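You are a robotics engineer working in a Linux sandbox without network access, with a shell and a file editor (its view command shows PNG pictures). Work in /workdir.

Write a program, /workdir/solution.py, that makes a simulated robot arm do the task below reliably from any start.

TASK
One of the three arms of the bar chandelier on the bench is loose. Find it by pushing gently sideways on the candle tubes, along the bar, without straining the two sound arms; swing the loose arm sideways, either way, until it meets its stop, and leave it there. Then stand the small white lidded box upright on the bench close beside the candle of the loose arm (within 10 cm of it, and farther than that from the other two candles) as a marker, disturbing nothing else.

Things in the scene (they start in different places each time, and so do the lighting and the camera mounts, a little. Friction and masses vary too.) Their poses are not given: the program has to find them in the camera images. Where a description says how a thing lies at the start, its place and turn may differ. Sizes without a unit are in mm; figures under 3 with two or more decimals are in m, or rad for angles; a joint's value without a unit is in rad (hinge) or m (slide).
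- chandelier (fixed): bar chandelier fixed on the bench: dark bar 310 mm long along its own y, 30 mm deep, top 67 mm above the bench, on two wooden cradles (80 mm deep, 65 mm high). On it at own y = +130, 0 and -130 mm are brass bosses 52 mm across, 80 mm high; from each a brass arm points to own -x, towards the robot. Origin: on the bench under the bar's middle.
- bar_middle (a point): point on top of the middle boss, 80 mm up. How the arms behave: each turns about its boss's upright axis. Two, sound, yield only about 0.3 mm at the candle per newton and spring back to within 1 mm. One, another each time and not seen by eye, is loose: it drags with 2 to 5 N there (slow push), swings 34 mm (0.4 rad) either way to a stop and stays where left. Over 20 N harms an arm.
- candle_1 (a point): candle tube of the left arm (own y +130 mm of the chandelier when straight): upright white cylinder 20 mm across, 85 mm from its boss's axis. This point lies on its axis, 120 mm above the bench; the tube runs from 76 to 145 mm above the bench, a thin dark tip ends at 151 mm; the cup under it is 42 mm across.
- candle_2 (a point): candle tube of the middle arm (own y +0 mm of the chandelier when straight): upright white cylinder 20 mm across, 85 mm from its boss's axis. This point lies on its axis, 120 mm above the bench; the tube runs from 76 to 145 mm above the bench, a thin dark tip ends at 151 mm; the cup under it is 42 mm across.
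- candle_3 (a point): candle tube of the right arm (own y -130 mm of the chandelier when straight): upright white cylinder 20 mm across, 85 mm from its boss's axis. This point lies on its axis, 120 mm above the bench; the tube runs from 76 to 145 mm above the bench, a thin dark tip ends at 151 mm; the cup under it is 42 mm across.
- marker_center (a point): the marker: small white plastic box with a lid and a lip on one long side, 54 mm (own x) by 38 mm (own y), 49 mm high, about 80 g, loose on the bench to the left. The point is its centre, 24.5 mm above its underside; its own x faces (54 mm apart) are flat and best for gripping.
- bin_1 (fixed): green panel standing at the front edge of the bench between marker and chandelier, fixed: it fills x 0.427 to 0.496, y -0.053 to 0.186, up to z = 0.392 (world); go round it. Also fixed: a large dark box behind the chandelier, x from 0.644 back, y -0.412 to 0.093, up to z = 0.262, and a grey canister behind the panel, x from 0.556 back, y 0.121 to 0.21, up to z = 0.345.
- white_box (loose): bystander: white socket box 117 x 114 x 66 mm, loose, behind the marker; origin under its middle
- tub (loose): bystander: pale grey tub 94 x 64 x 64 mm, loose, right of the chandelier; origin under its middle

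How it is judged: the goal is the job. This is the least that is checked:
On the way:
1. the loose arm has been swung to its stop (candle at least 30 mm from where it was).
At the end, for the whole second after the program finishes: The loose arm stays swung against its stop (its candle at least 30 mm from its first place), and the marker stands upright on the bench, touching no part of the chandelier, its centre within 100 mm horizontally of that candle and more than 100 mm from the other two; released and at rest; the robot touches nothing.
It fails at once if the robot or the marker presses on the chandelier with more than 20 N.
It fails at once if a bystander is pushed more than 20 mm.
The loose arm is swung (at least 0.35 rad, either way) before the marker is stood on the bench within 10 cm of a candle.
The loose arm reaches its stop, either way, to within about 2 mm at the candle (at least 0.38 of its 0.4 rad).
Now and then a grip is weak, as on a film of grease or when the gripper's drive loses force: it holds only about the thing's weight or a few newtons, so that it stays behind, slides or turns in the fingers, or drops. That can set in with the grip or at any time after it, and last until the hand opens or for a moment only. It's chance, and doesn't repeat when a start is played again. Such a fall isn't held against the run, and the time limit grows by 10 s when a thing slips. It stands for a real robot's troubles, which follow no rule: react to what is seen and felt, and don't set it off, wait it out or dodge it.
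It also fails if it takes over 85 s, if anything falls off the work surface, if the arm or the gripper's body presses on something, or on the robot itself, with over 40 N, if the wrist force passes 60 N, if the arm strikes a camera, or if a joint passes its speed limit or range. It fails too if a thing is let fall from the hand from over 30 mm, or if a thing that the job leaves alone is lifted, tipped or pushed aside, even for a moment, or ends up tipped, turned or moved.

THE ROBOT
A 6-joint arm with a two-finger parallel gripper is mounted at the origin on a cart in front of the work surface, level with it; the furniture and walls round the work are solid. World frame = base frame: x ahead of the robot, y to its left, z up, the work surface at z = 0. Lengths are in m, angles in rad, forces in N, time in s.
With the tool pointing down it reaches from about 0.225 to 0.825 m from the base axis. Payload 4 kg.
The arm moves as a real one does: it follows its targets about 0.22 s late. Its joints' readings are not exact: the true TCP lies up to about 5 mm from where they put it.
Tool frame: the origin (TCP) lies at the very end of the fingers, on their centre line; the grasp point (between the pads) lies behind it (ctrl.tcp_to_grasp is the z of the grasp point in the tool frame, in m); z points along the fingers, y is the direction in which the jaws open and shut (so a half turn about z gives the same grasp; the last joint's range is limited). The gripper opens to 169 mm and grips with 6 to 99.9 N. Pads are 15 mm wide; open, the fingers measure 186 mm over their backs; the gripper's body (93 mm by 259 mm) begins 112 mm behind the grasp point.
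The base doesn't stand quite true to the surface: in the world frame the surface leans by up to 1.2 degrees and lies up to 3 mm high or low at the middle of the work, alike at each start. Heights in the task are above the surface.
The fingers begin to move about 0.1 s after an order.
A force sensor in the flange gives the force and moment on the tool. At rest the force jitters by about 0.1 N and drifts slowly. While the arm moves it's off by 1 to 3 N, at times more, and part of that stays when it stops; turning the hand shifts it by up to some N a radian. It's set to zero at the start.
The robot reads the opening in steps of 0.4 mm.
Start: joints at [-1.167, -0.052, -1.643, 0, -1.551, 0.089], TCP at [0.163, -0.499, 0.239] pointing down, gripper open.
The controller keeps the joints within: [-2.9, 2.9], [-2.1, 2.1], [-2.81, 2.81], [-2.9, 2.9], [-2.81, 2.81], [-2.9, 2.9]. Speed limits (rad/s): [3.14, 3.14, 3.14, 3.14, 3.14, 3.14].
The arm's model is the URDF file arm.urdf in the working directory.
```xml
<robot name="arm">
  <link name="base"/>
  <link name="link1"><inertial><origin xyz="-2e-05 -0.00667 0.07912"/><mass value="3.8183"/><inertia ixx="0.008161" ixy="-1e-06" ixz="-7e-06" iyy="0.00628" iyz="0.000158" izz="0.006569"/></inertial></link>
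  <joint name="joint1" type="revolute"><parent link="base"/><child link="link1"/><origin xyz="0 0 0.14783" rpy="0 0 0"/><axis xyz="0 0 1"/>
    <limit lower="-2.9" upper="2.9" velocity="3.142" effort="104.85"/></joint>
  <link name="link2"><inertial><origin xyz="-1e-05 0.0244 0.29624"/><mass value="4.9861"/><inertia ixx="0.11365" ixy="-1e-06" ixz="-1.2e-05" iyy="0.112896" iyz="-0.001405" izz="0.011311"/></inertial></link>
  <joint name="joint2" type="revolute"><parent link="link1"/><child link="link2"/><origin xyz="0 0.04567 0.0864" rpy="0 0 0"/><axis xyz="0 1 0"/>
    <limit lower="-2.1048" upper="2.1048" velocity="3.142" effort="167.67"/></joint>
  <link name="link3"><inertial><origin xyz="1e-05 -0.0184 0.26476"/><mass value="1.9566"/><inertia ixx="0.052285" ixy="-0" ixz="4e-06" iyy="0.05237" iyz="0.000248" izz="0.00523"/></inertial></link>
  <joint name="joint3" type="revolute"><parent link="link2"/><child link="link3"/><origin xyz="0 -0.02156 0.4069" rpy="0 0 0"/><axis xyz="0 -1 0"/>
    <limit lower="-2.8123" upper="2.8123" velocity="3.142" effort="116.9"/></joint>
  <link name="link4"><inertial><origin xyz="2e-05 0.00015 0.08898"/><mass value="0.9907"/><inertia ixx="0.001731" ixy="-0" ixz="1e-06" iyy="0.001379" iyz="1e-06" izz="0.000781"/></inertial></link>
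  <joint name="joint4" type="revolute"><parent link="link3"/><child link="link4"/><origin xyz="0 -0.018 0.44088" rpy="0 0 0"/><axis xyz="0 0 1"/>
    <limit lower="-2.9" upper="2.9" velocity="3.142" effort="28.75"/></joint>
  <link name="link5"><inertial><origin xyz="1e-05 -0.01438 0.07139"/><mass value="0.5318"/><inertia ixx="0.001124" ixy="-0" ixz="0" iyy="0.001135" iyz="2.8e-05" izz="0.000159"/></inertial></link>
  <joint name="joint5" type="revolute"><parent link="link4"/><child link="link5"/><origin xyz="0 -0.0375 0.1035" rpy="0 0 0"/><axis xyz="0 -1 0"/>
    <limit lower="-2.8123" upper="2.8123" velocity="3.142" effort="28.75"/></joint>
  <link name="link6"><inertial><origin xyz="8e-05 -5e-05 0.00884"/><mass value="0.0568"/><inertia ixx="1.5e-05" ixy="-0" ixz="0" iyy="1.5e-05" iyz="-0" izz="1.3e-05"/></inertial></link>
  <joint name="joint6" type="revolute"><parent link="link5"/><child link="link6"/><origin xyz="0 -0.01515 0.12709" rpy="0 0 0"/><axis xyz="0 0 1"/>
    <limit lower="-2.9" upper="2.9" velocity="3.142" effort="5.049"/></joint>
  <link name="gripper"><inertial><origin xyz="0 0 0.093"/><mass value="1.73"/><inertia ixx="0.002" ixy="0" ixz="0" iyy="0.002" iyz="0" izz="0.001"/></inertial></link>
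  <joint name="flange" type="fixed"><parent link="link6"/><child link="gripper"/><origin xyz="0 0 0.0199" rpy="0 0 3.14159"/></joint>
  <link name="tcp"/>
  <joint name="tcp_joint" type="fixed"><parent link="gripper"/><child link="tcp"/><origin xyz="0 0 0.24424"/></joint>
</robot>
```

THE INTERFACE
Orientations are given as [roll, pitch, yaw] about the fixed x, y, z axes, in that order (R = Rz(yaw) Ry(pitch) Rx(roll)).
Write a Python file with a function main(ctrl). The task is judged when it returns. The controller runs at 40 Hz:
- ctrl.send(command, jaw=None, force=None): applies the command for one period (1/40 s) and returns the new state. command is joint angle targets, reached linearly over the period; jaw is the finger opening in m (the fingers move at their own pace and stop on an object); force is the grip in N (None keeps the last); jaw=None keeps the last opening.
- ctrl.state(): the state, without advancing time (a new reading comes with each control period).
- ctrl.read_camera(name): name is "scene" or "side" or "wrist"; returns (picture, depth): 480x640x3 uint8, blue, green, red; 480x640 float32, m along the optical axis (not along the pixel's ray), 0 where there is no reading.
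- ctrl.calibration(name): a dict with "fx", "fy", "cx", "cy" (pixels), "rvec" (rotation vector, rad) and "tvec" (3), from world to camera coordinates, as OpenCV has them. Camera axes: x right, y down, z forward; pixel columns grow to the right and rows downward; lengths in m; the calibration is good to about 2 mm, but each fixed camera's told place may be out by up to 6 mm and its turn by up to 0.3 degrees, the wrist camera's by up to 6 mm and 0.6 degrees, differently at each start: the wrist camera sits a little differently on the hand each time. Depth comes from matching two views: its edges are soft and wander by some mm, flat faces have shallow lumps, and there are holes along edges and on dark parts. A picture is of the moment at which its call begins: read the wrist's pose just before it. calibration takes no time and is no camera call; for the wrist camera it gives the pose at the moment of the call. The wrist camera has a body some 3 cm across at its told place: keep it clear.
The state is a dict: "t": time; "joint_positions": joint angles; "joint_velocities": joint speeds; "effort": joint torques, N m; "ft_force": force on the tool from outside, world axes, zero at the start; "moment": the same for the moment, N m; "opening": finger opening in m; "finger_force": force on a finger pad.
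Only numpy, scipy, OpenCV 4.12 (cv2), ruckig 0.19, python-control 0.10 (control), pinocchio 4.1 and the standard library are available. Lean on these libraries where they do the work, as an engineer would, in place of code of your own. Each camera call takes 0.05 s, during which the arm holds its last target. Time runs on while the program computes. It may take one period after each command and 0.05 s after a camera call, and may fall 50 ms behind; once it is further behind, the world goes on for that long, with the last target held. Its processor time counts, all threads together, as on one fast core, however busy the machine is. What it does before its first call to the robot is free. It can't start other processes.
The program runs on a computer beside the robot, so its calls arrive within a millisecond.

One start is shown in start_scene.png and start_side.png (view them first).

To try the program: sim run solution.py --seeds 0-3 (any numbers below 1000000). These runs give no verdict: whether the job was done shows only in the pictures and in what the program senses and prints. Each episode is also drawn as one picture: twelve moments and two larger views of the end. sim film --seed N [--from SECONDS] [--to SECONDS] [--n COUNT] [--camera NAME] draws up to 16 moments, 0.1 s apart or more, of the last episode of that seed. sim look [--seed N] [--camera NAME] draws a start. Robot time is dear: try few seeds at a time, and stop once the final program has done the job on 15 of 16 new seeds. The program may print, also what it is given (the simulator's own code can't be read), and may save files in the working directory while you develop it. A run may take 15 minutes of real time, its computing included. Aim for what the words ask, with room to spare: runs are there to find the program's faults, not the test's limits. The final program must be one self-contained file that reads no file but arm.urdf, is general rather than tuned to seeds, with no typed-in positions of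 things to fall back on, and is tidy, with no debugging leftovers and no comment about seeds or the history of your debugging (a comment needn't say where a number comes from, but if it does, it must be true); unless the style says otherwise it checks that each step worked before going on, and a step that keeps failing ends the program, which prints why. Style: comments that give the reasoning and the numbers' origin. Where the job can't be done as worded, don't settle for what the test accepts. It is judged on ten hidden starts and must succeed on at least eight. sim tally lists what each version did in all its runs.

View /workdir/start_scene.png

View /workdir/start_side.png

```bash
cd /workdir; ls -la; sim --help; cat arm.urdf | head -50; nproc
```

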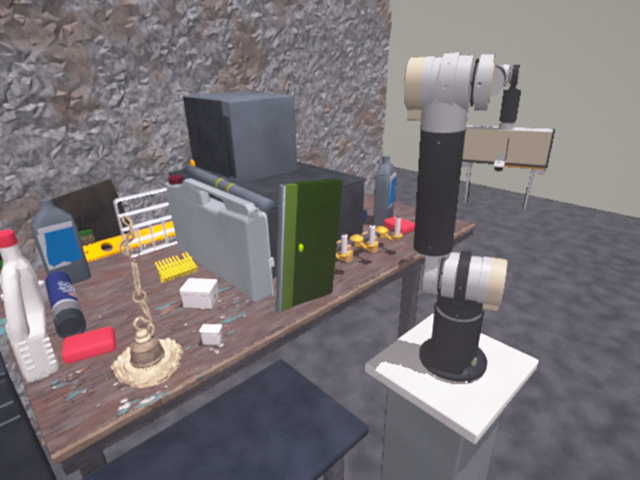

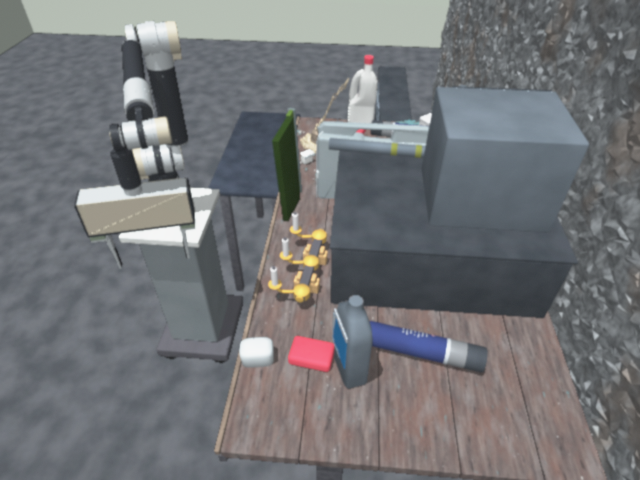

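```text
total 848
drwxr-xr-x  3 agent agent   4096 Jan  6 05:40 .
drwxr-xr-x 23 root  root    4096 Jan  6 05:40 ..
-rw-r--r--  1 agent agent   3042 Jan  1  1970 arm.urdf
drwxr-xr-x  2 agent agent   4096 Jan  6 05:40 pics
-rw-r--r--  1 agent agent 488850 Jan  1  1970 start_scene.png
-rw-r--r--  1 agent agent 356823 Jan  1  1970 start_side.png
usage: sim [-h] {run,look,film,tally} ...

positional arguments:
  {run,look,film,tally}

options:
  -h, --help            show this help message and exit
<robot name="arm">
  <link name="base"/>
  <link name="link1"><inertial><origin xyz="-2e-05 -0.00667 0.07912"/><mass value="3.8183"/><inertia ixx="0.008161" ixy="-1e-06" ixz="-7e-06" iyy="0.00628" iyz="0.000158" izz="0.006569"/></inertial></link>
  <joint name="joint1" type="revolute"><parent link="base"/><child link="link1"/><origin xyz="0 0 0.14783" rpy="0 0 0"/><axis xyz="0 0 1"/>
    <limit lower="-2.9" upper="2.9" velocity="3.142" effort="104.85"/></joint>
  <link name="link2"><inertial><origin xyz="-1e-05 0.0244 0.29624"/><mass value="4.9861"/><inertia ixx="0.11365" ixy="-1e-06" ixz="-1.2e-05" iyy="0.112896" iyz="-0.001405" izz="0.011311"/></inertial></link>
  <joint name="joint2" type="revolute"><parent link="link1"/><child link="link2"/><origin xyz="0 0.04567 0.0864" rpy="0 0 0"/><axis xyz="0 1 0"/>
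    <limit lower="-2.1048" upper="2.1048" velocity="3.142" effort="167.67"/></joint>
  <link name="link3"><inertial><origin xyz="1e-05 -0.0184 0.26476"/><mass value="1.9566"/><inertia ixx="0.052285" ixy="-0" ixz="4e-06" iyy="0.05237" iyz="0.000248" izz="0.00523"/></inertial></link>
  <joint name="joint3" type="revolute"><parent link="link2"/><child link="link3"/><origin xyz="0 -0.02156 0.4069" rpy="0 0 0"/><axis xyz="0 -1 0"/>
    <limit lower="-2.8123" upper="2.8123" velocity="3.142" effort="116.9"/></joint>
  <link name="link4"><inertial><origin xyz="2e-05 0.00015 0.08898"/><mass value="0.9907"/><inertia ixx="0.001731" ixy="-0" ixz="1e-06" iyy="0.001379" iyz="1e-06" izz="0.000781"/></inertial></link>
  <joint name="joint4" type="revolute"><parent link="link3"/><child link="link4"/><origin xyz="0 -0.018 0.44088" rpy="0 0 0"/><axis xyz="0 0 1"/>
    <limit lower="-2.9" upper="2.9" velocity="3.142" effort="28.75"/></joint>
  <link name="link5"><inertial><origin xyz="1e-05 -0.01438 0.07139"/><mass value="0.5318"/><inertia ixx="0.001124" ixy="-0" ixz="0" iyy="0.001135" iyz="2.8e-05" izz="0.000159"/></inertial></link>
  <joint name="joint5" type="revolute"><parent link="link4"/><child link="link5"/><origin xyz="0 -0.0375 0.1035" rpy="0 0 0"/><axis xyz="0 -1 0"/>
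    <limit lower="-2.8123" upper="2.8123" velocity="3.142" effort="28.75"/></joint>
  <link name="link6"><inertial><origin xyz="8e-05 -5e-05 0.00884"/><mass value="0.0568"/><inertia ixx="1.5e-05" ixy="-0" ixz="0" iyy="1.5e-05" iyz="-0" izz="1.3e-05"/></inertial></link>
  <joint name="joint6" type="revolute"><parent link="link5"/><child link="link6"/><origin xyz="0 -0.01515 0.12709" rpy="0 0 0"/><axis xyz="0 0 1"/>
    <limit lower="-2.9" upper="2.9" velocity="3.142" effort="5.049"/></joint>
  <link name="gripper"><inertial><origin xyz="0 0 0.093"/><mass value="1.73"/><inertia ixx="0.002" ixy="0" ixz="0" iyy="0.002" iyz="0" izz="0.001"/></inertial></link>
  <joint name="flange" type="fixed"><parent link="link6"/><child link="gripper"/><origin xyz="0 0 0.0199" rpy="0 0 3.14159"/></joint>
  <link name="tcp"/>
  <joint name="tcp_joint" type="fixed"><parent link="gripper"/><child link="tcp"/><origin xyz="0 0 0.24424"/></joint>
</robot>4
```

```bash
cd /workdir; sim run --help; sim look --help; sim film --help; ls pics; python3 -c "import matplotlib; print(matplotlib.__version__)"; python3 --version
cat > grab.py <<'E'
import numpy as np, pickle, time
def main(ctrl):
    d={}
    print(ctrl.tcp_to_grasp, ctrl.state(), [a for a in dir(ctrl) if a[0]!='_'])
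    for n in ['scene','side','wrist']:
        c=ctrl.calibration(n); im,dp=ctrl.read_camera(n); d[n]=(c,im,dp); print(n,c)
    d['s']=ctrl.state()
    pickle.dump(d,open('d0_%d.pkl'%(time.time()*1000%1e8),'wb'))
E
sim run grab.py --seeds 0-2; ls . pics
```

```text
usage: sim run [-h] [--seeds SEEDS] [--film] program

positional arguments:
  program

options:
  -h, --help     show this help message and exit
  --seeds SEEDS
  --film
usage: sim look [-h] [--seed SEED] [--camera CAMERA]

options:
  -h, --help       show this help message and exit
  --seed SEED
  --camera CAMERA
usage: sim film [-h] [--seed SEED] [--from START] [--to STOP] [--n N]
                [--camera CAMERA]

options:
  -h, --help       show this help message and exit
  --seed SEED
  --from START
  --to STOP
  --n N
  --camera CAMERA
3.11.2
Python 3.13.15
seed 0: ran (1.45 s)
  peaks (forces smoothed over 0.04 s; joint_speed as a share of its limit): {'wrist_N': 0.03, 'joint_speed': 0.0}
  printed:
    -0.0115 {'t': 0.0, 'joint_positions': array([-1.16575045, -0.05004285, -1.64323384,  0.0034958 , -1.55008684,
            0.08838816]), 'joint_velocities': array([ 0.00156797, -0.00099528, -0.00287684, -0.00160215, -0.00292925,
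           -0.00029973]), 'effort': array([-9.86080346e-02, -2.03211242e+01,  2.66816507e+01, -1.34963715e+00,
           -1.73472574e-02,  4.36759159e-03]), 'ft_force': array([0., 0., 0.]), 'moment': array([-8.27414930e-05, -1.16419924e-03,  7.04236228e-04]), 'finger_force': 0.0, 'opening': 0.16898} ['Unreachable', 'calibration', 'read_camera', 'send', 'state', 'tcp_to_grasp']
    scene {'fx': 403.27283250409977, 'fy': 403.27283250409977, 'cx': 319.66946788182963, 'cy': 247.10277621423492, 'rvec': array([ 0.88875526, -2.17797505,  1.33323668]), 'tvec': array([0.31178198, 0.26588806, 1.01023656])}
    side {'fx': 465.1425088619571, 'fy': 465.1425088619571, 'cx': 320.7910746493336, 'cy': 228.0147205173688, 'rvec': array([ 2.28880074,  0.06318333, -0.05289996]), 'tvec': array([-0.56674423, -0.03253976,  1.81228941])}
    wrist {'fx': 418.544454577685, 'fy': 418.544454577685, 'cx': 327.95530377223577, 'cy': 239.4954977748853, 'rvec': array([-0.48774872,  3.0464579 ,  0.36974594]), 'tvec': array([-0.00985401,  0.48080092,  0.5925933 ])}
seed 1: ran (1.45 s)
  peaks (forces smoothed over 0.04 s; joint_speed as a share of its limit): {'wrist_N': 0.03, 'joint_speed': 0.0}
  printed:
    -0.0115 {'t': 0.0, 'joint_positions': array([-1.16572552, -0.05002   , -1.64326861,  0.00347098, -1.5500798 ,
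            0.0884541 ]), 'joint_velocities': array([-0.00078242,  0.00066158, -0.00237554, -0.00032903,  0.00361115,
            0.00266592]), 'effort': array([-9.62313988e-02, -2.03354957e+01,  2.66870750e+01, -1.34800956e+00,
           -5.23645041e-03,  1.01896993e-02]), 'ft_force': array([0., 0., 0.]), 'moment': array([0.01349373, 0.0089953 , 0.00508459]), 'finger_force': 0.0, 'opening': 0.16898} ['Unreachable', 'calibration', 'read_camera', 'send', 'state', 'tcp_to_grasp']
    scene {'fx': 403.27283250409977, 'fy': 403.27283250409977, 'cx': 319.66946788182963, 'cy': 247.10277621423492, 'rvec': array([ 0.93782972, -2.15694004,  1.33192221]), 'tvec': array([0.3490238 , 0.27730878, 1.00526185])}
    side {'fx': 465.1425088619571, 'fy': 465.1425088619571, 'cx': 320.7910746493336, 'cy': 228.0147205173688, 'rvec': array([ 2.31211448,  0.09200705, -0.05203264]), 'tvec': array([-0.56719282, -0.06870183,  1.82918841])}
    wrist {'fx': 418.544454577685, 'fy': 418.544454577685, 'cx': 327.95530377223577, 'cy': 239.4954977748853, 'rvec': array([-0.48774872,  3.0464579 ,  0.36974594]), 'tvec': array([-0.0098518 ,  0.48080085,  0.59259449])}
seed 2: ran (1.45 s)
  peaks (forces smoothed over 0.04 s; joint_speed as a share of its limit): {'wrist_N': 0.03, 'joint_speed': 0.0}
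  printed:
    -0.0115 {'t': 0.0, 'joint_positions': array([-1.16569196, -0.05001915, -1.64325258,  0.00349347, -1.55010693,
            0.0884741 ]), 'joint_velocities': array([-0.00120627, -0.00146049,  0.00268825,  0.00103874,  0.00196425,
           -0.00279892]), 'effort': array([-9.85686631e-02, -2.03451564e+01,  2.66812224e+01, -1.34985563e+00,
           -1.63527977e-02, -7.91086322e-03]), 'ft_force': array([0., 0., 0.]), 'moment': array([-0.00020714,  0.00196034,  0.00147828]), 'finger_force': 0.0, 'opening': 0.16898} ['Unreachable', 'calibration', 'read_camera', 'send', 'state', 'tcp_to_grasp']
    scene {'fx': 403.27283250409977, 'fy': 403.27283250409977, 'cx': 319.66946788182963, 'cy': 247.10277621423492, 'rvec': array([ 0.93794352, -2.16717664,  1.33625944]), 'tvec': array([0.31078176, 0.27817803, 1.01454886])}
    side {'fx': 465.1425088619571, 'fy': 465.1425088619571, 'cx': 320.7910746493336, 'cy': 228.0147205173688, 'rvec': array([ 2.28138605,  0.07150061, -0.0479551 ]), 'tvec': array([-0.5904783 , -0.01135291,  1.82545967])}
    wrist {'fx': 418.544454577685, 'fy': 418.544454577685, 'cx': 327.95530377223577, 'cy': 239.4954977748853, 'rvec': array([-0.48774872,  3.0464579 ,  0.36974594]), 'tvec': array([-0.00983671,  0.48080081,  0.59258972])}
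3 run
.:
arm.urdf
d0_14032002.pkl
d0_14032105.pkl
d0_14032140.pkl
grab.py
pics
start_scene.png
start_side.png

pics:
```

```bash
cd /workdir; cat > u.py <<'E'
import numpy as np, cv2, pickle, glob, pinocchio as pin
import matplotlib; matplotlib.use('Agg'); import matplotlib.pyplot as plt
np.set_printoptions(precision=4,suppress=True,linewidth=150)
M=pin.buildModelFromUrdf('arm.urdf'); D=M.createData(); F=M.getFrameId('tcp')
def fk(q):
    pin.framesForwardKinematics(M,D,np.array(q,float)); return D.oMf[F].homogeneous.copy()
def campose(c):
    R=cv2.Rodrigues(np.array(c['rvec']))[0]; T=np.eye(4); T[:3,:3]=R.T; T[:3,3]=-R.T@c['tvec']; return T
def cloud(c,dp):
    v,u=np.mgrid[:480,:640]; P=np.stack([(u-c['cx'])/c['fx']*dp,(v-c['cy'])/c['fy']*dp,dp],-1); T=campose(c)
    return P@T[:3,:3].T+T[:3,3]
E
cat > a.py <<'E'
from u import *
fs=sorted(glob.glob('d0_*.pkl'))
fig,ax=plt.subplots(3,2,figsize=(20,18))
for i,f in enumerate(fs):
    d=pickle.load(open(f,'rb'))
    T=fk(d['s']['joint_positions'])
    if i==0:
        print(T); print(np.linalg.inv(T)@campose(d['wrist'][0]))
        for n in ['scene','side']: print(campose(d[n][0]))
        cv2.imwrite('w.png',d['wrist'][1])
    for n in ['scene','side']:
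        c,im,dp=d[n]; P=cloud(c,dp); m=(dp>0)&(P[...,2]>-.03)&(P[...,0]>.2)&(P[...,0]<.9)&(abs(P[...,1])<.8)
        p=P[m];o=np.argsort(p[:,2])
        ax[i,0].scatter(-p[o,1],p[o,0],c=im[m][o][:,::-1]/255,s=5); ax[i,1].scatter(-p[o,1],p[o,0],c=p[o,2],s=5,cmap='turbo',vmin=-.02,vmax=.4)
for a in ax.flat: a.set_aspect('equal'); a.grid()
plt.tight_layout();plt.savefig('o.png',dpi=90)
E
python3 a.py
```

View /workdir/o.png

View /workdir/w.png

```text
[[ 0.3113 -0.9503  0.0025  0.1647]
 [-0.9503 -0.3113  0.0029 -0.4987]
 [-0.002  -0.0033 -1.      0.237 ]
 [ 0.      0.      0.      1.    ]]
[[ 0.0005 -0.9716 -0.2367  0.0827]
 [ 1.      0.0006 -0.0003  0.0118]
 [ 0.0004 -0.2367  0.9716 -0.2239]
 [ 0.      0.      0.      1.    ]]
[[-0.6815 -0.3227  0.6568 -0.3648]
 [-0.7318  0.3086 -0.6076  0.758 ]
 [-0.0066 -0.8948 -0.4465  0.704 ]
 [ 0.      0.      0.      1.    ]]
[[ 0.9976  0.0358 -0.0584  0.6961]
 [ 0.0676 -0.6519  0.7553 -1.3462]
 [-0.011  -0.7575 -0.6528  1.1765]
 [ 0.      0.      0.      1.    ]]
```

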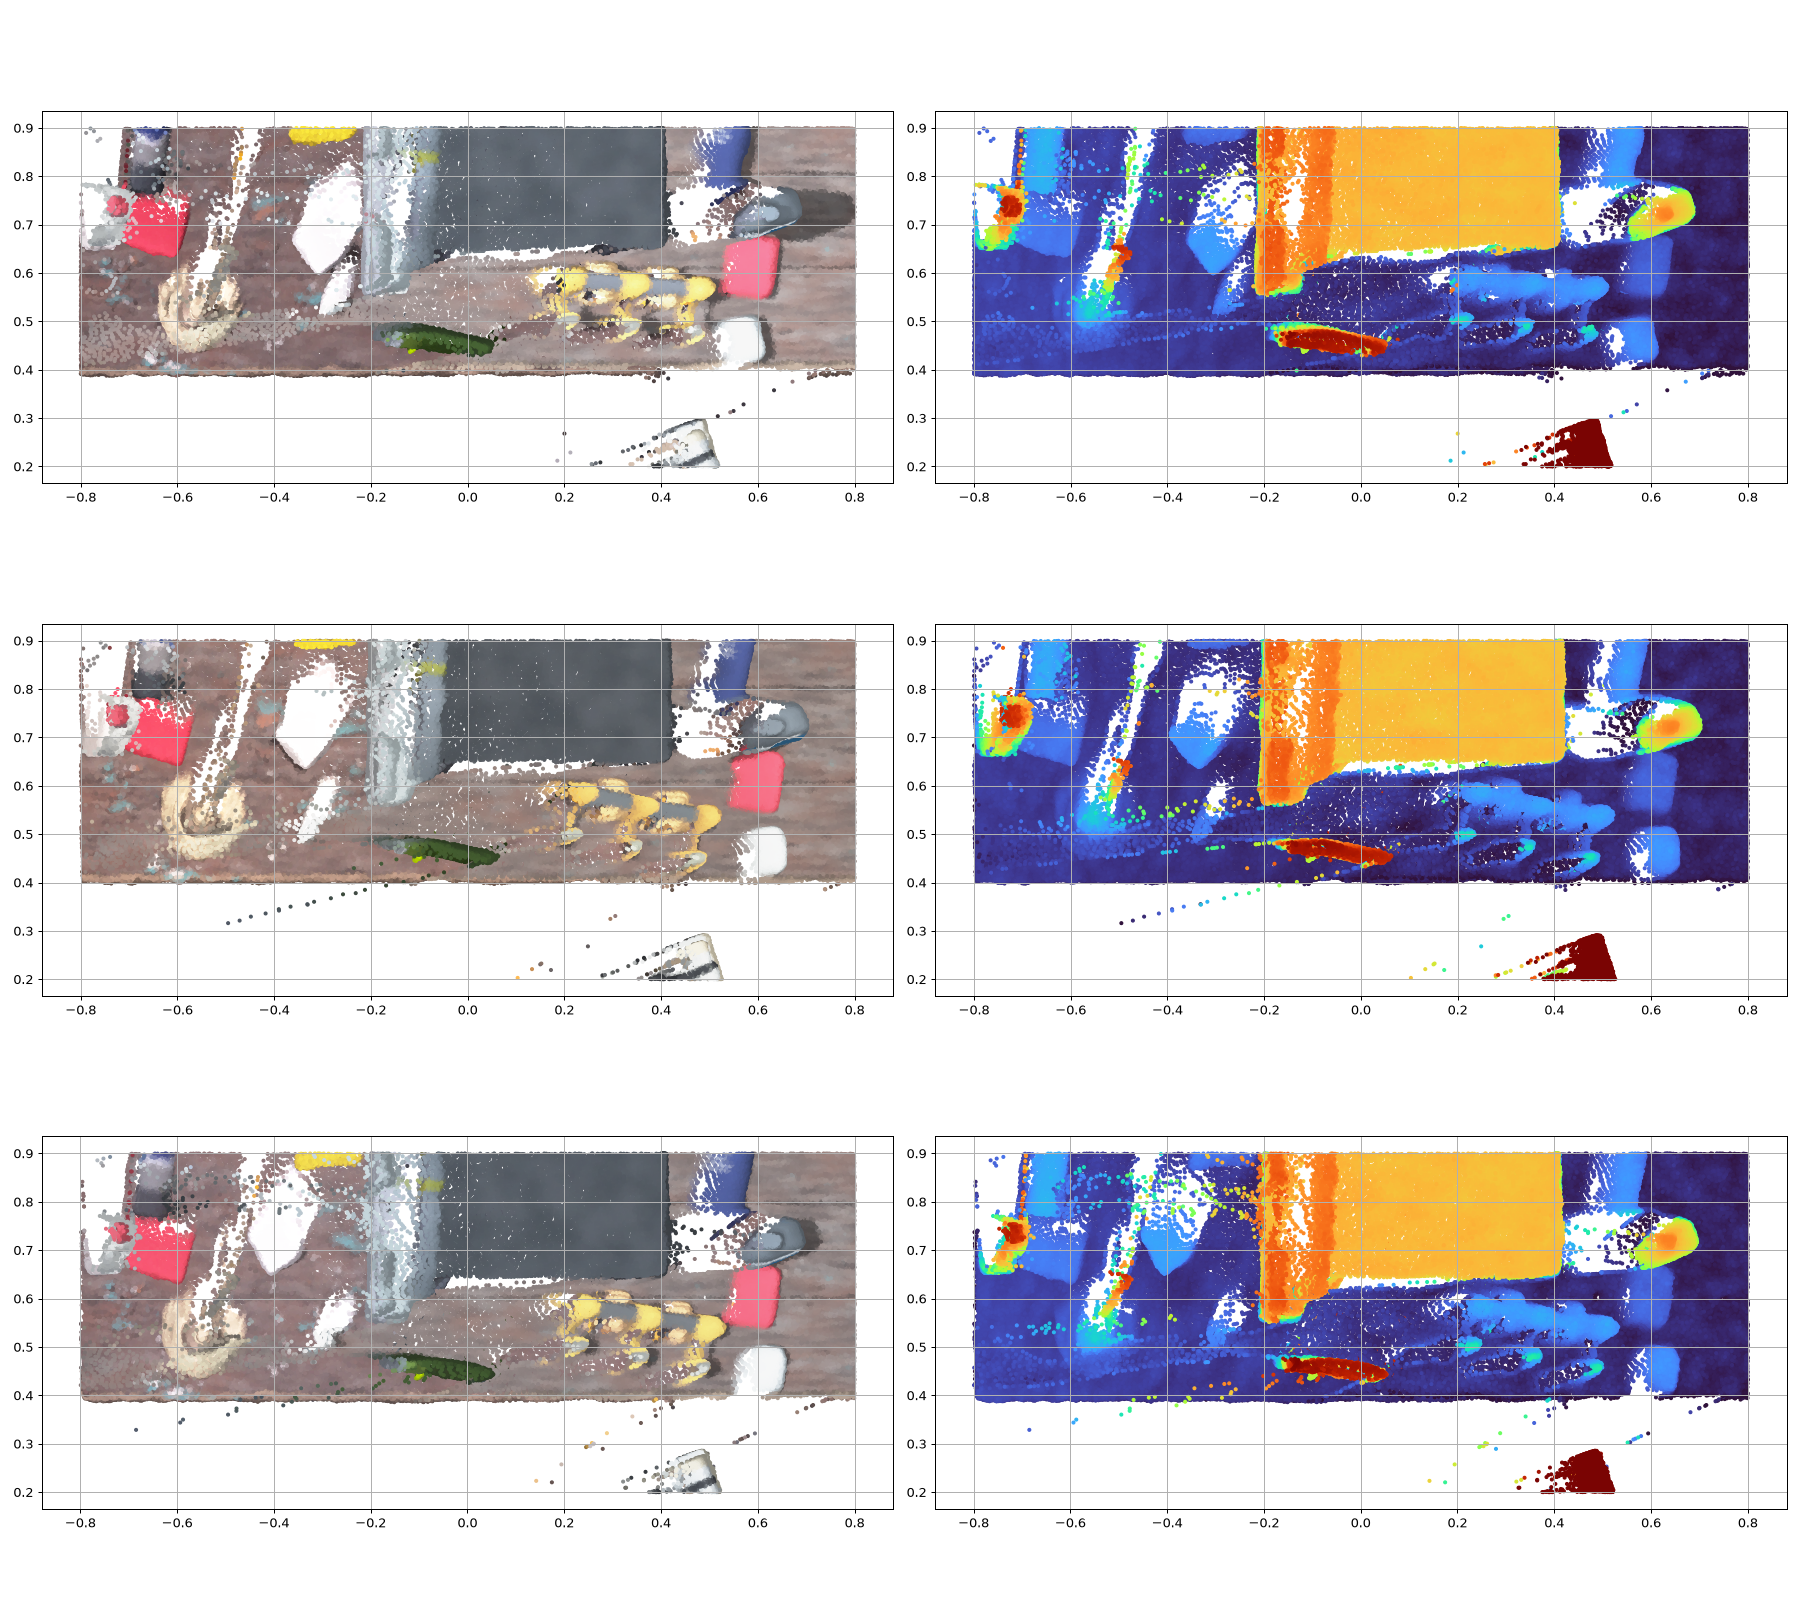

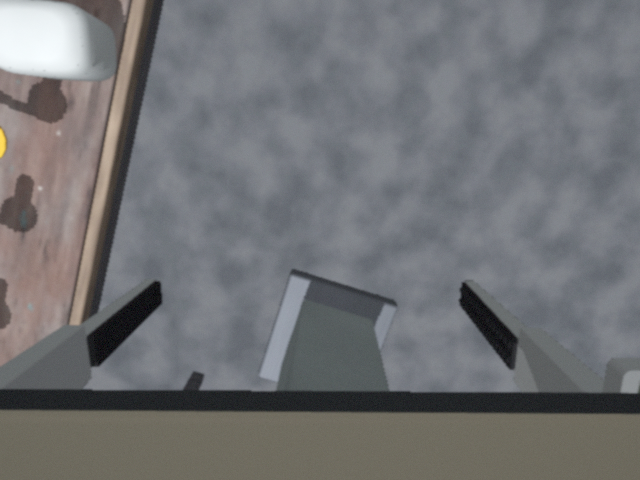

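```bash
cd /workdir; cat > grab.py <<'E'
import numpy as np, pickle, time, pinocchio as pin
from scipy.spatial.transform import Rotation as Ro
M=pin.buildModelFromUrdf('arm.urdf'); D=M.createData(); F=M.getFrameId('tcp')
def ik(p,R,q):
    q=q.copy()
    for _ in range(100):
        pin.framesForwardKinematics(M,D,q); T=D.oMf[F]
        e=np.r_[p-T.translation,pin.log3(R@T.rotation.T)]
        if np.linalg.norm(e)<1e-6: break
        J=pin.computeFrameJacobian(M,D,q,F,pin.LOCAL_WORLD_ALIGNED); dq=np.linalg.solve(J,e); q+=dq*min(1,.3/abs(dq).max())
    return q
def rot(yaw,tilt): return Ro.from_euler('ZYX',[yaw,-tilt,np.pi]).as_matrix()
def main(ctrl):
    d={}
    for n in ['scene','side']:
        c=ctrl.calibration(n); im,dp=ctrl.read_camera(n); d[n]=(c,im,dp)
    q=ctrl.state()['joint_positions'].copy()
    def go(p,R,T,name=None,jaw=None):
        nonlocal q
        q1=ik(np.array(p),R,q); n=int(T*40)
        for i in range(1,n+1):
            s=i/n; s=s**3*(10-15*s+6*s*s); ctrl.send(q+(q1-q)*s,jaw)
        q=q1
        if name:
            for i in range(18): ctrl.send(q)
            c=ctrl.calibration('wrist'); s=ctrl.state(); im,dp=ctrl.read_camera('wrist'); d[name]=(c,im,dp,s)
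    go([.40,-.35,.23],rot(0,.3),1.3,'c1')
    go([.43,-.35,.20],rot(0,.6),.8,'c2',0.)
    c=ctrl.calibration('side'); im,dp=ctrl.read_camera('side'); d['side2']=(c,im,dp)
    go([.25,-.18,.25],rot(-.6,0),1.0)
    go([.22,.22,.25],rot(.75,0),1.2)
    go([.42,.36,.2],rot(.2,.2),1.2,'m1',.169)
    c=ctrl.calibration('scene'); im,dp=ctrl.read_camera('scene'); d['scene2']=(c,im,dp)
    pickle.dump(d,open('d1_%d.pkl'%(time.time()*1000%1e8),'wb'))
E
sim run grab.py --seeds 0-5
cat > a.py <<'E'
from u import *
fs=sorted(glob.glob('d1_*.pkl'))
rows=[]
for f in fs:
    d=pickle.load(open(f,'rb')); rows.append(np.hstack([d[k][1] for k in['c1','c2','m1']]))
cv2.imwrite('o.png',np.vstack(rows[:3]));cv2.imwrite('o2.png',np.vstack(rows[3:]))
E
python3 a.py
```

View /workdir/o.png

View /workdir/o2.png

```text
seed 0: ran (8.5 s)
  peaks (forces smoothed over 0.04 s; joint_speed as a share of its limit): {'wrist_N': 3.58, 'joint_speed': 0.66}
seed 1: ran (8.5 s)
  peaks (forces smoothed over 0.04 s; joint_speed as a share of its limit): {'wrist_N': 3.58, 'joint_speed': 0.66}
seed 2: ran (8.5 s)
  peaks (forces smoothed over 0.04 s; joint_speed as a share of its limit): {'wrist_N': 3.58, 'joint_speed': 0.66}
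seed 3: ran (8.5 s)
  peaks (forces smoothed over 0.04 s; joint_speed as a share of its limit): {'wrist_N': 3.58, 'joint_speed': 0.66}
seed 4: ran (8.5 s)
  peaks (forces smoothed over 0.04 s; joint_speed as a share of its limit): {'wrist_N': 3.58, 'joint_speed': 0.66}
seed 5: ran (8.5 s)
  peaks (forces smoothed over 0.04 s; joint_speed as a share of its limit): {'wrist_N': 3.58, 'joint_speed': 0.66}
seed 0 drawn, picture: /workdir/pics/film_9_0.png
seed 1 drawn, picture: /workdir/pics/film_9_1.png
seed 2 drawn, picture: /workdir/pics/film_9_2.png
seed 3 drawn, picture: /workdir/pics/film_9_3.png
seed 4 drawn, picture: /workdir/pics/film_9_4.png
seed 5 drawn, picture: /workdir/pics/film_9_5.png
6 run
```

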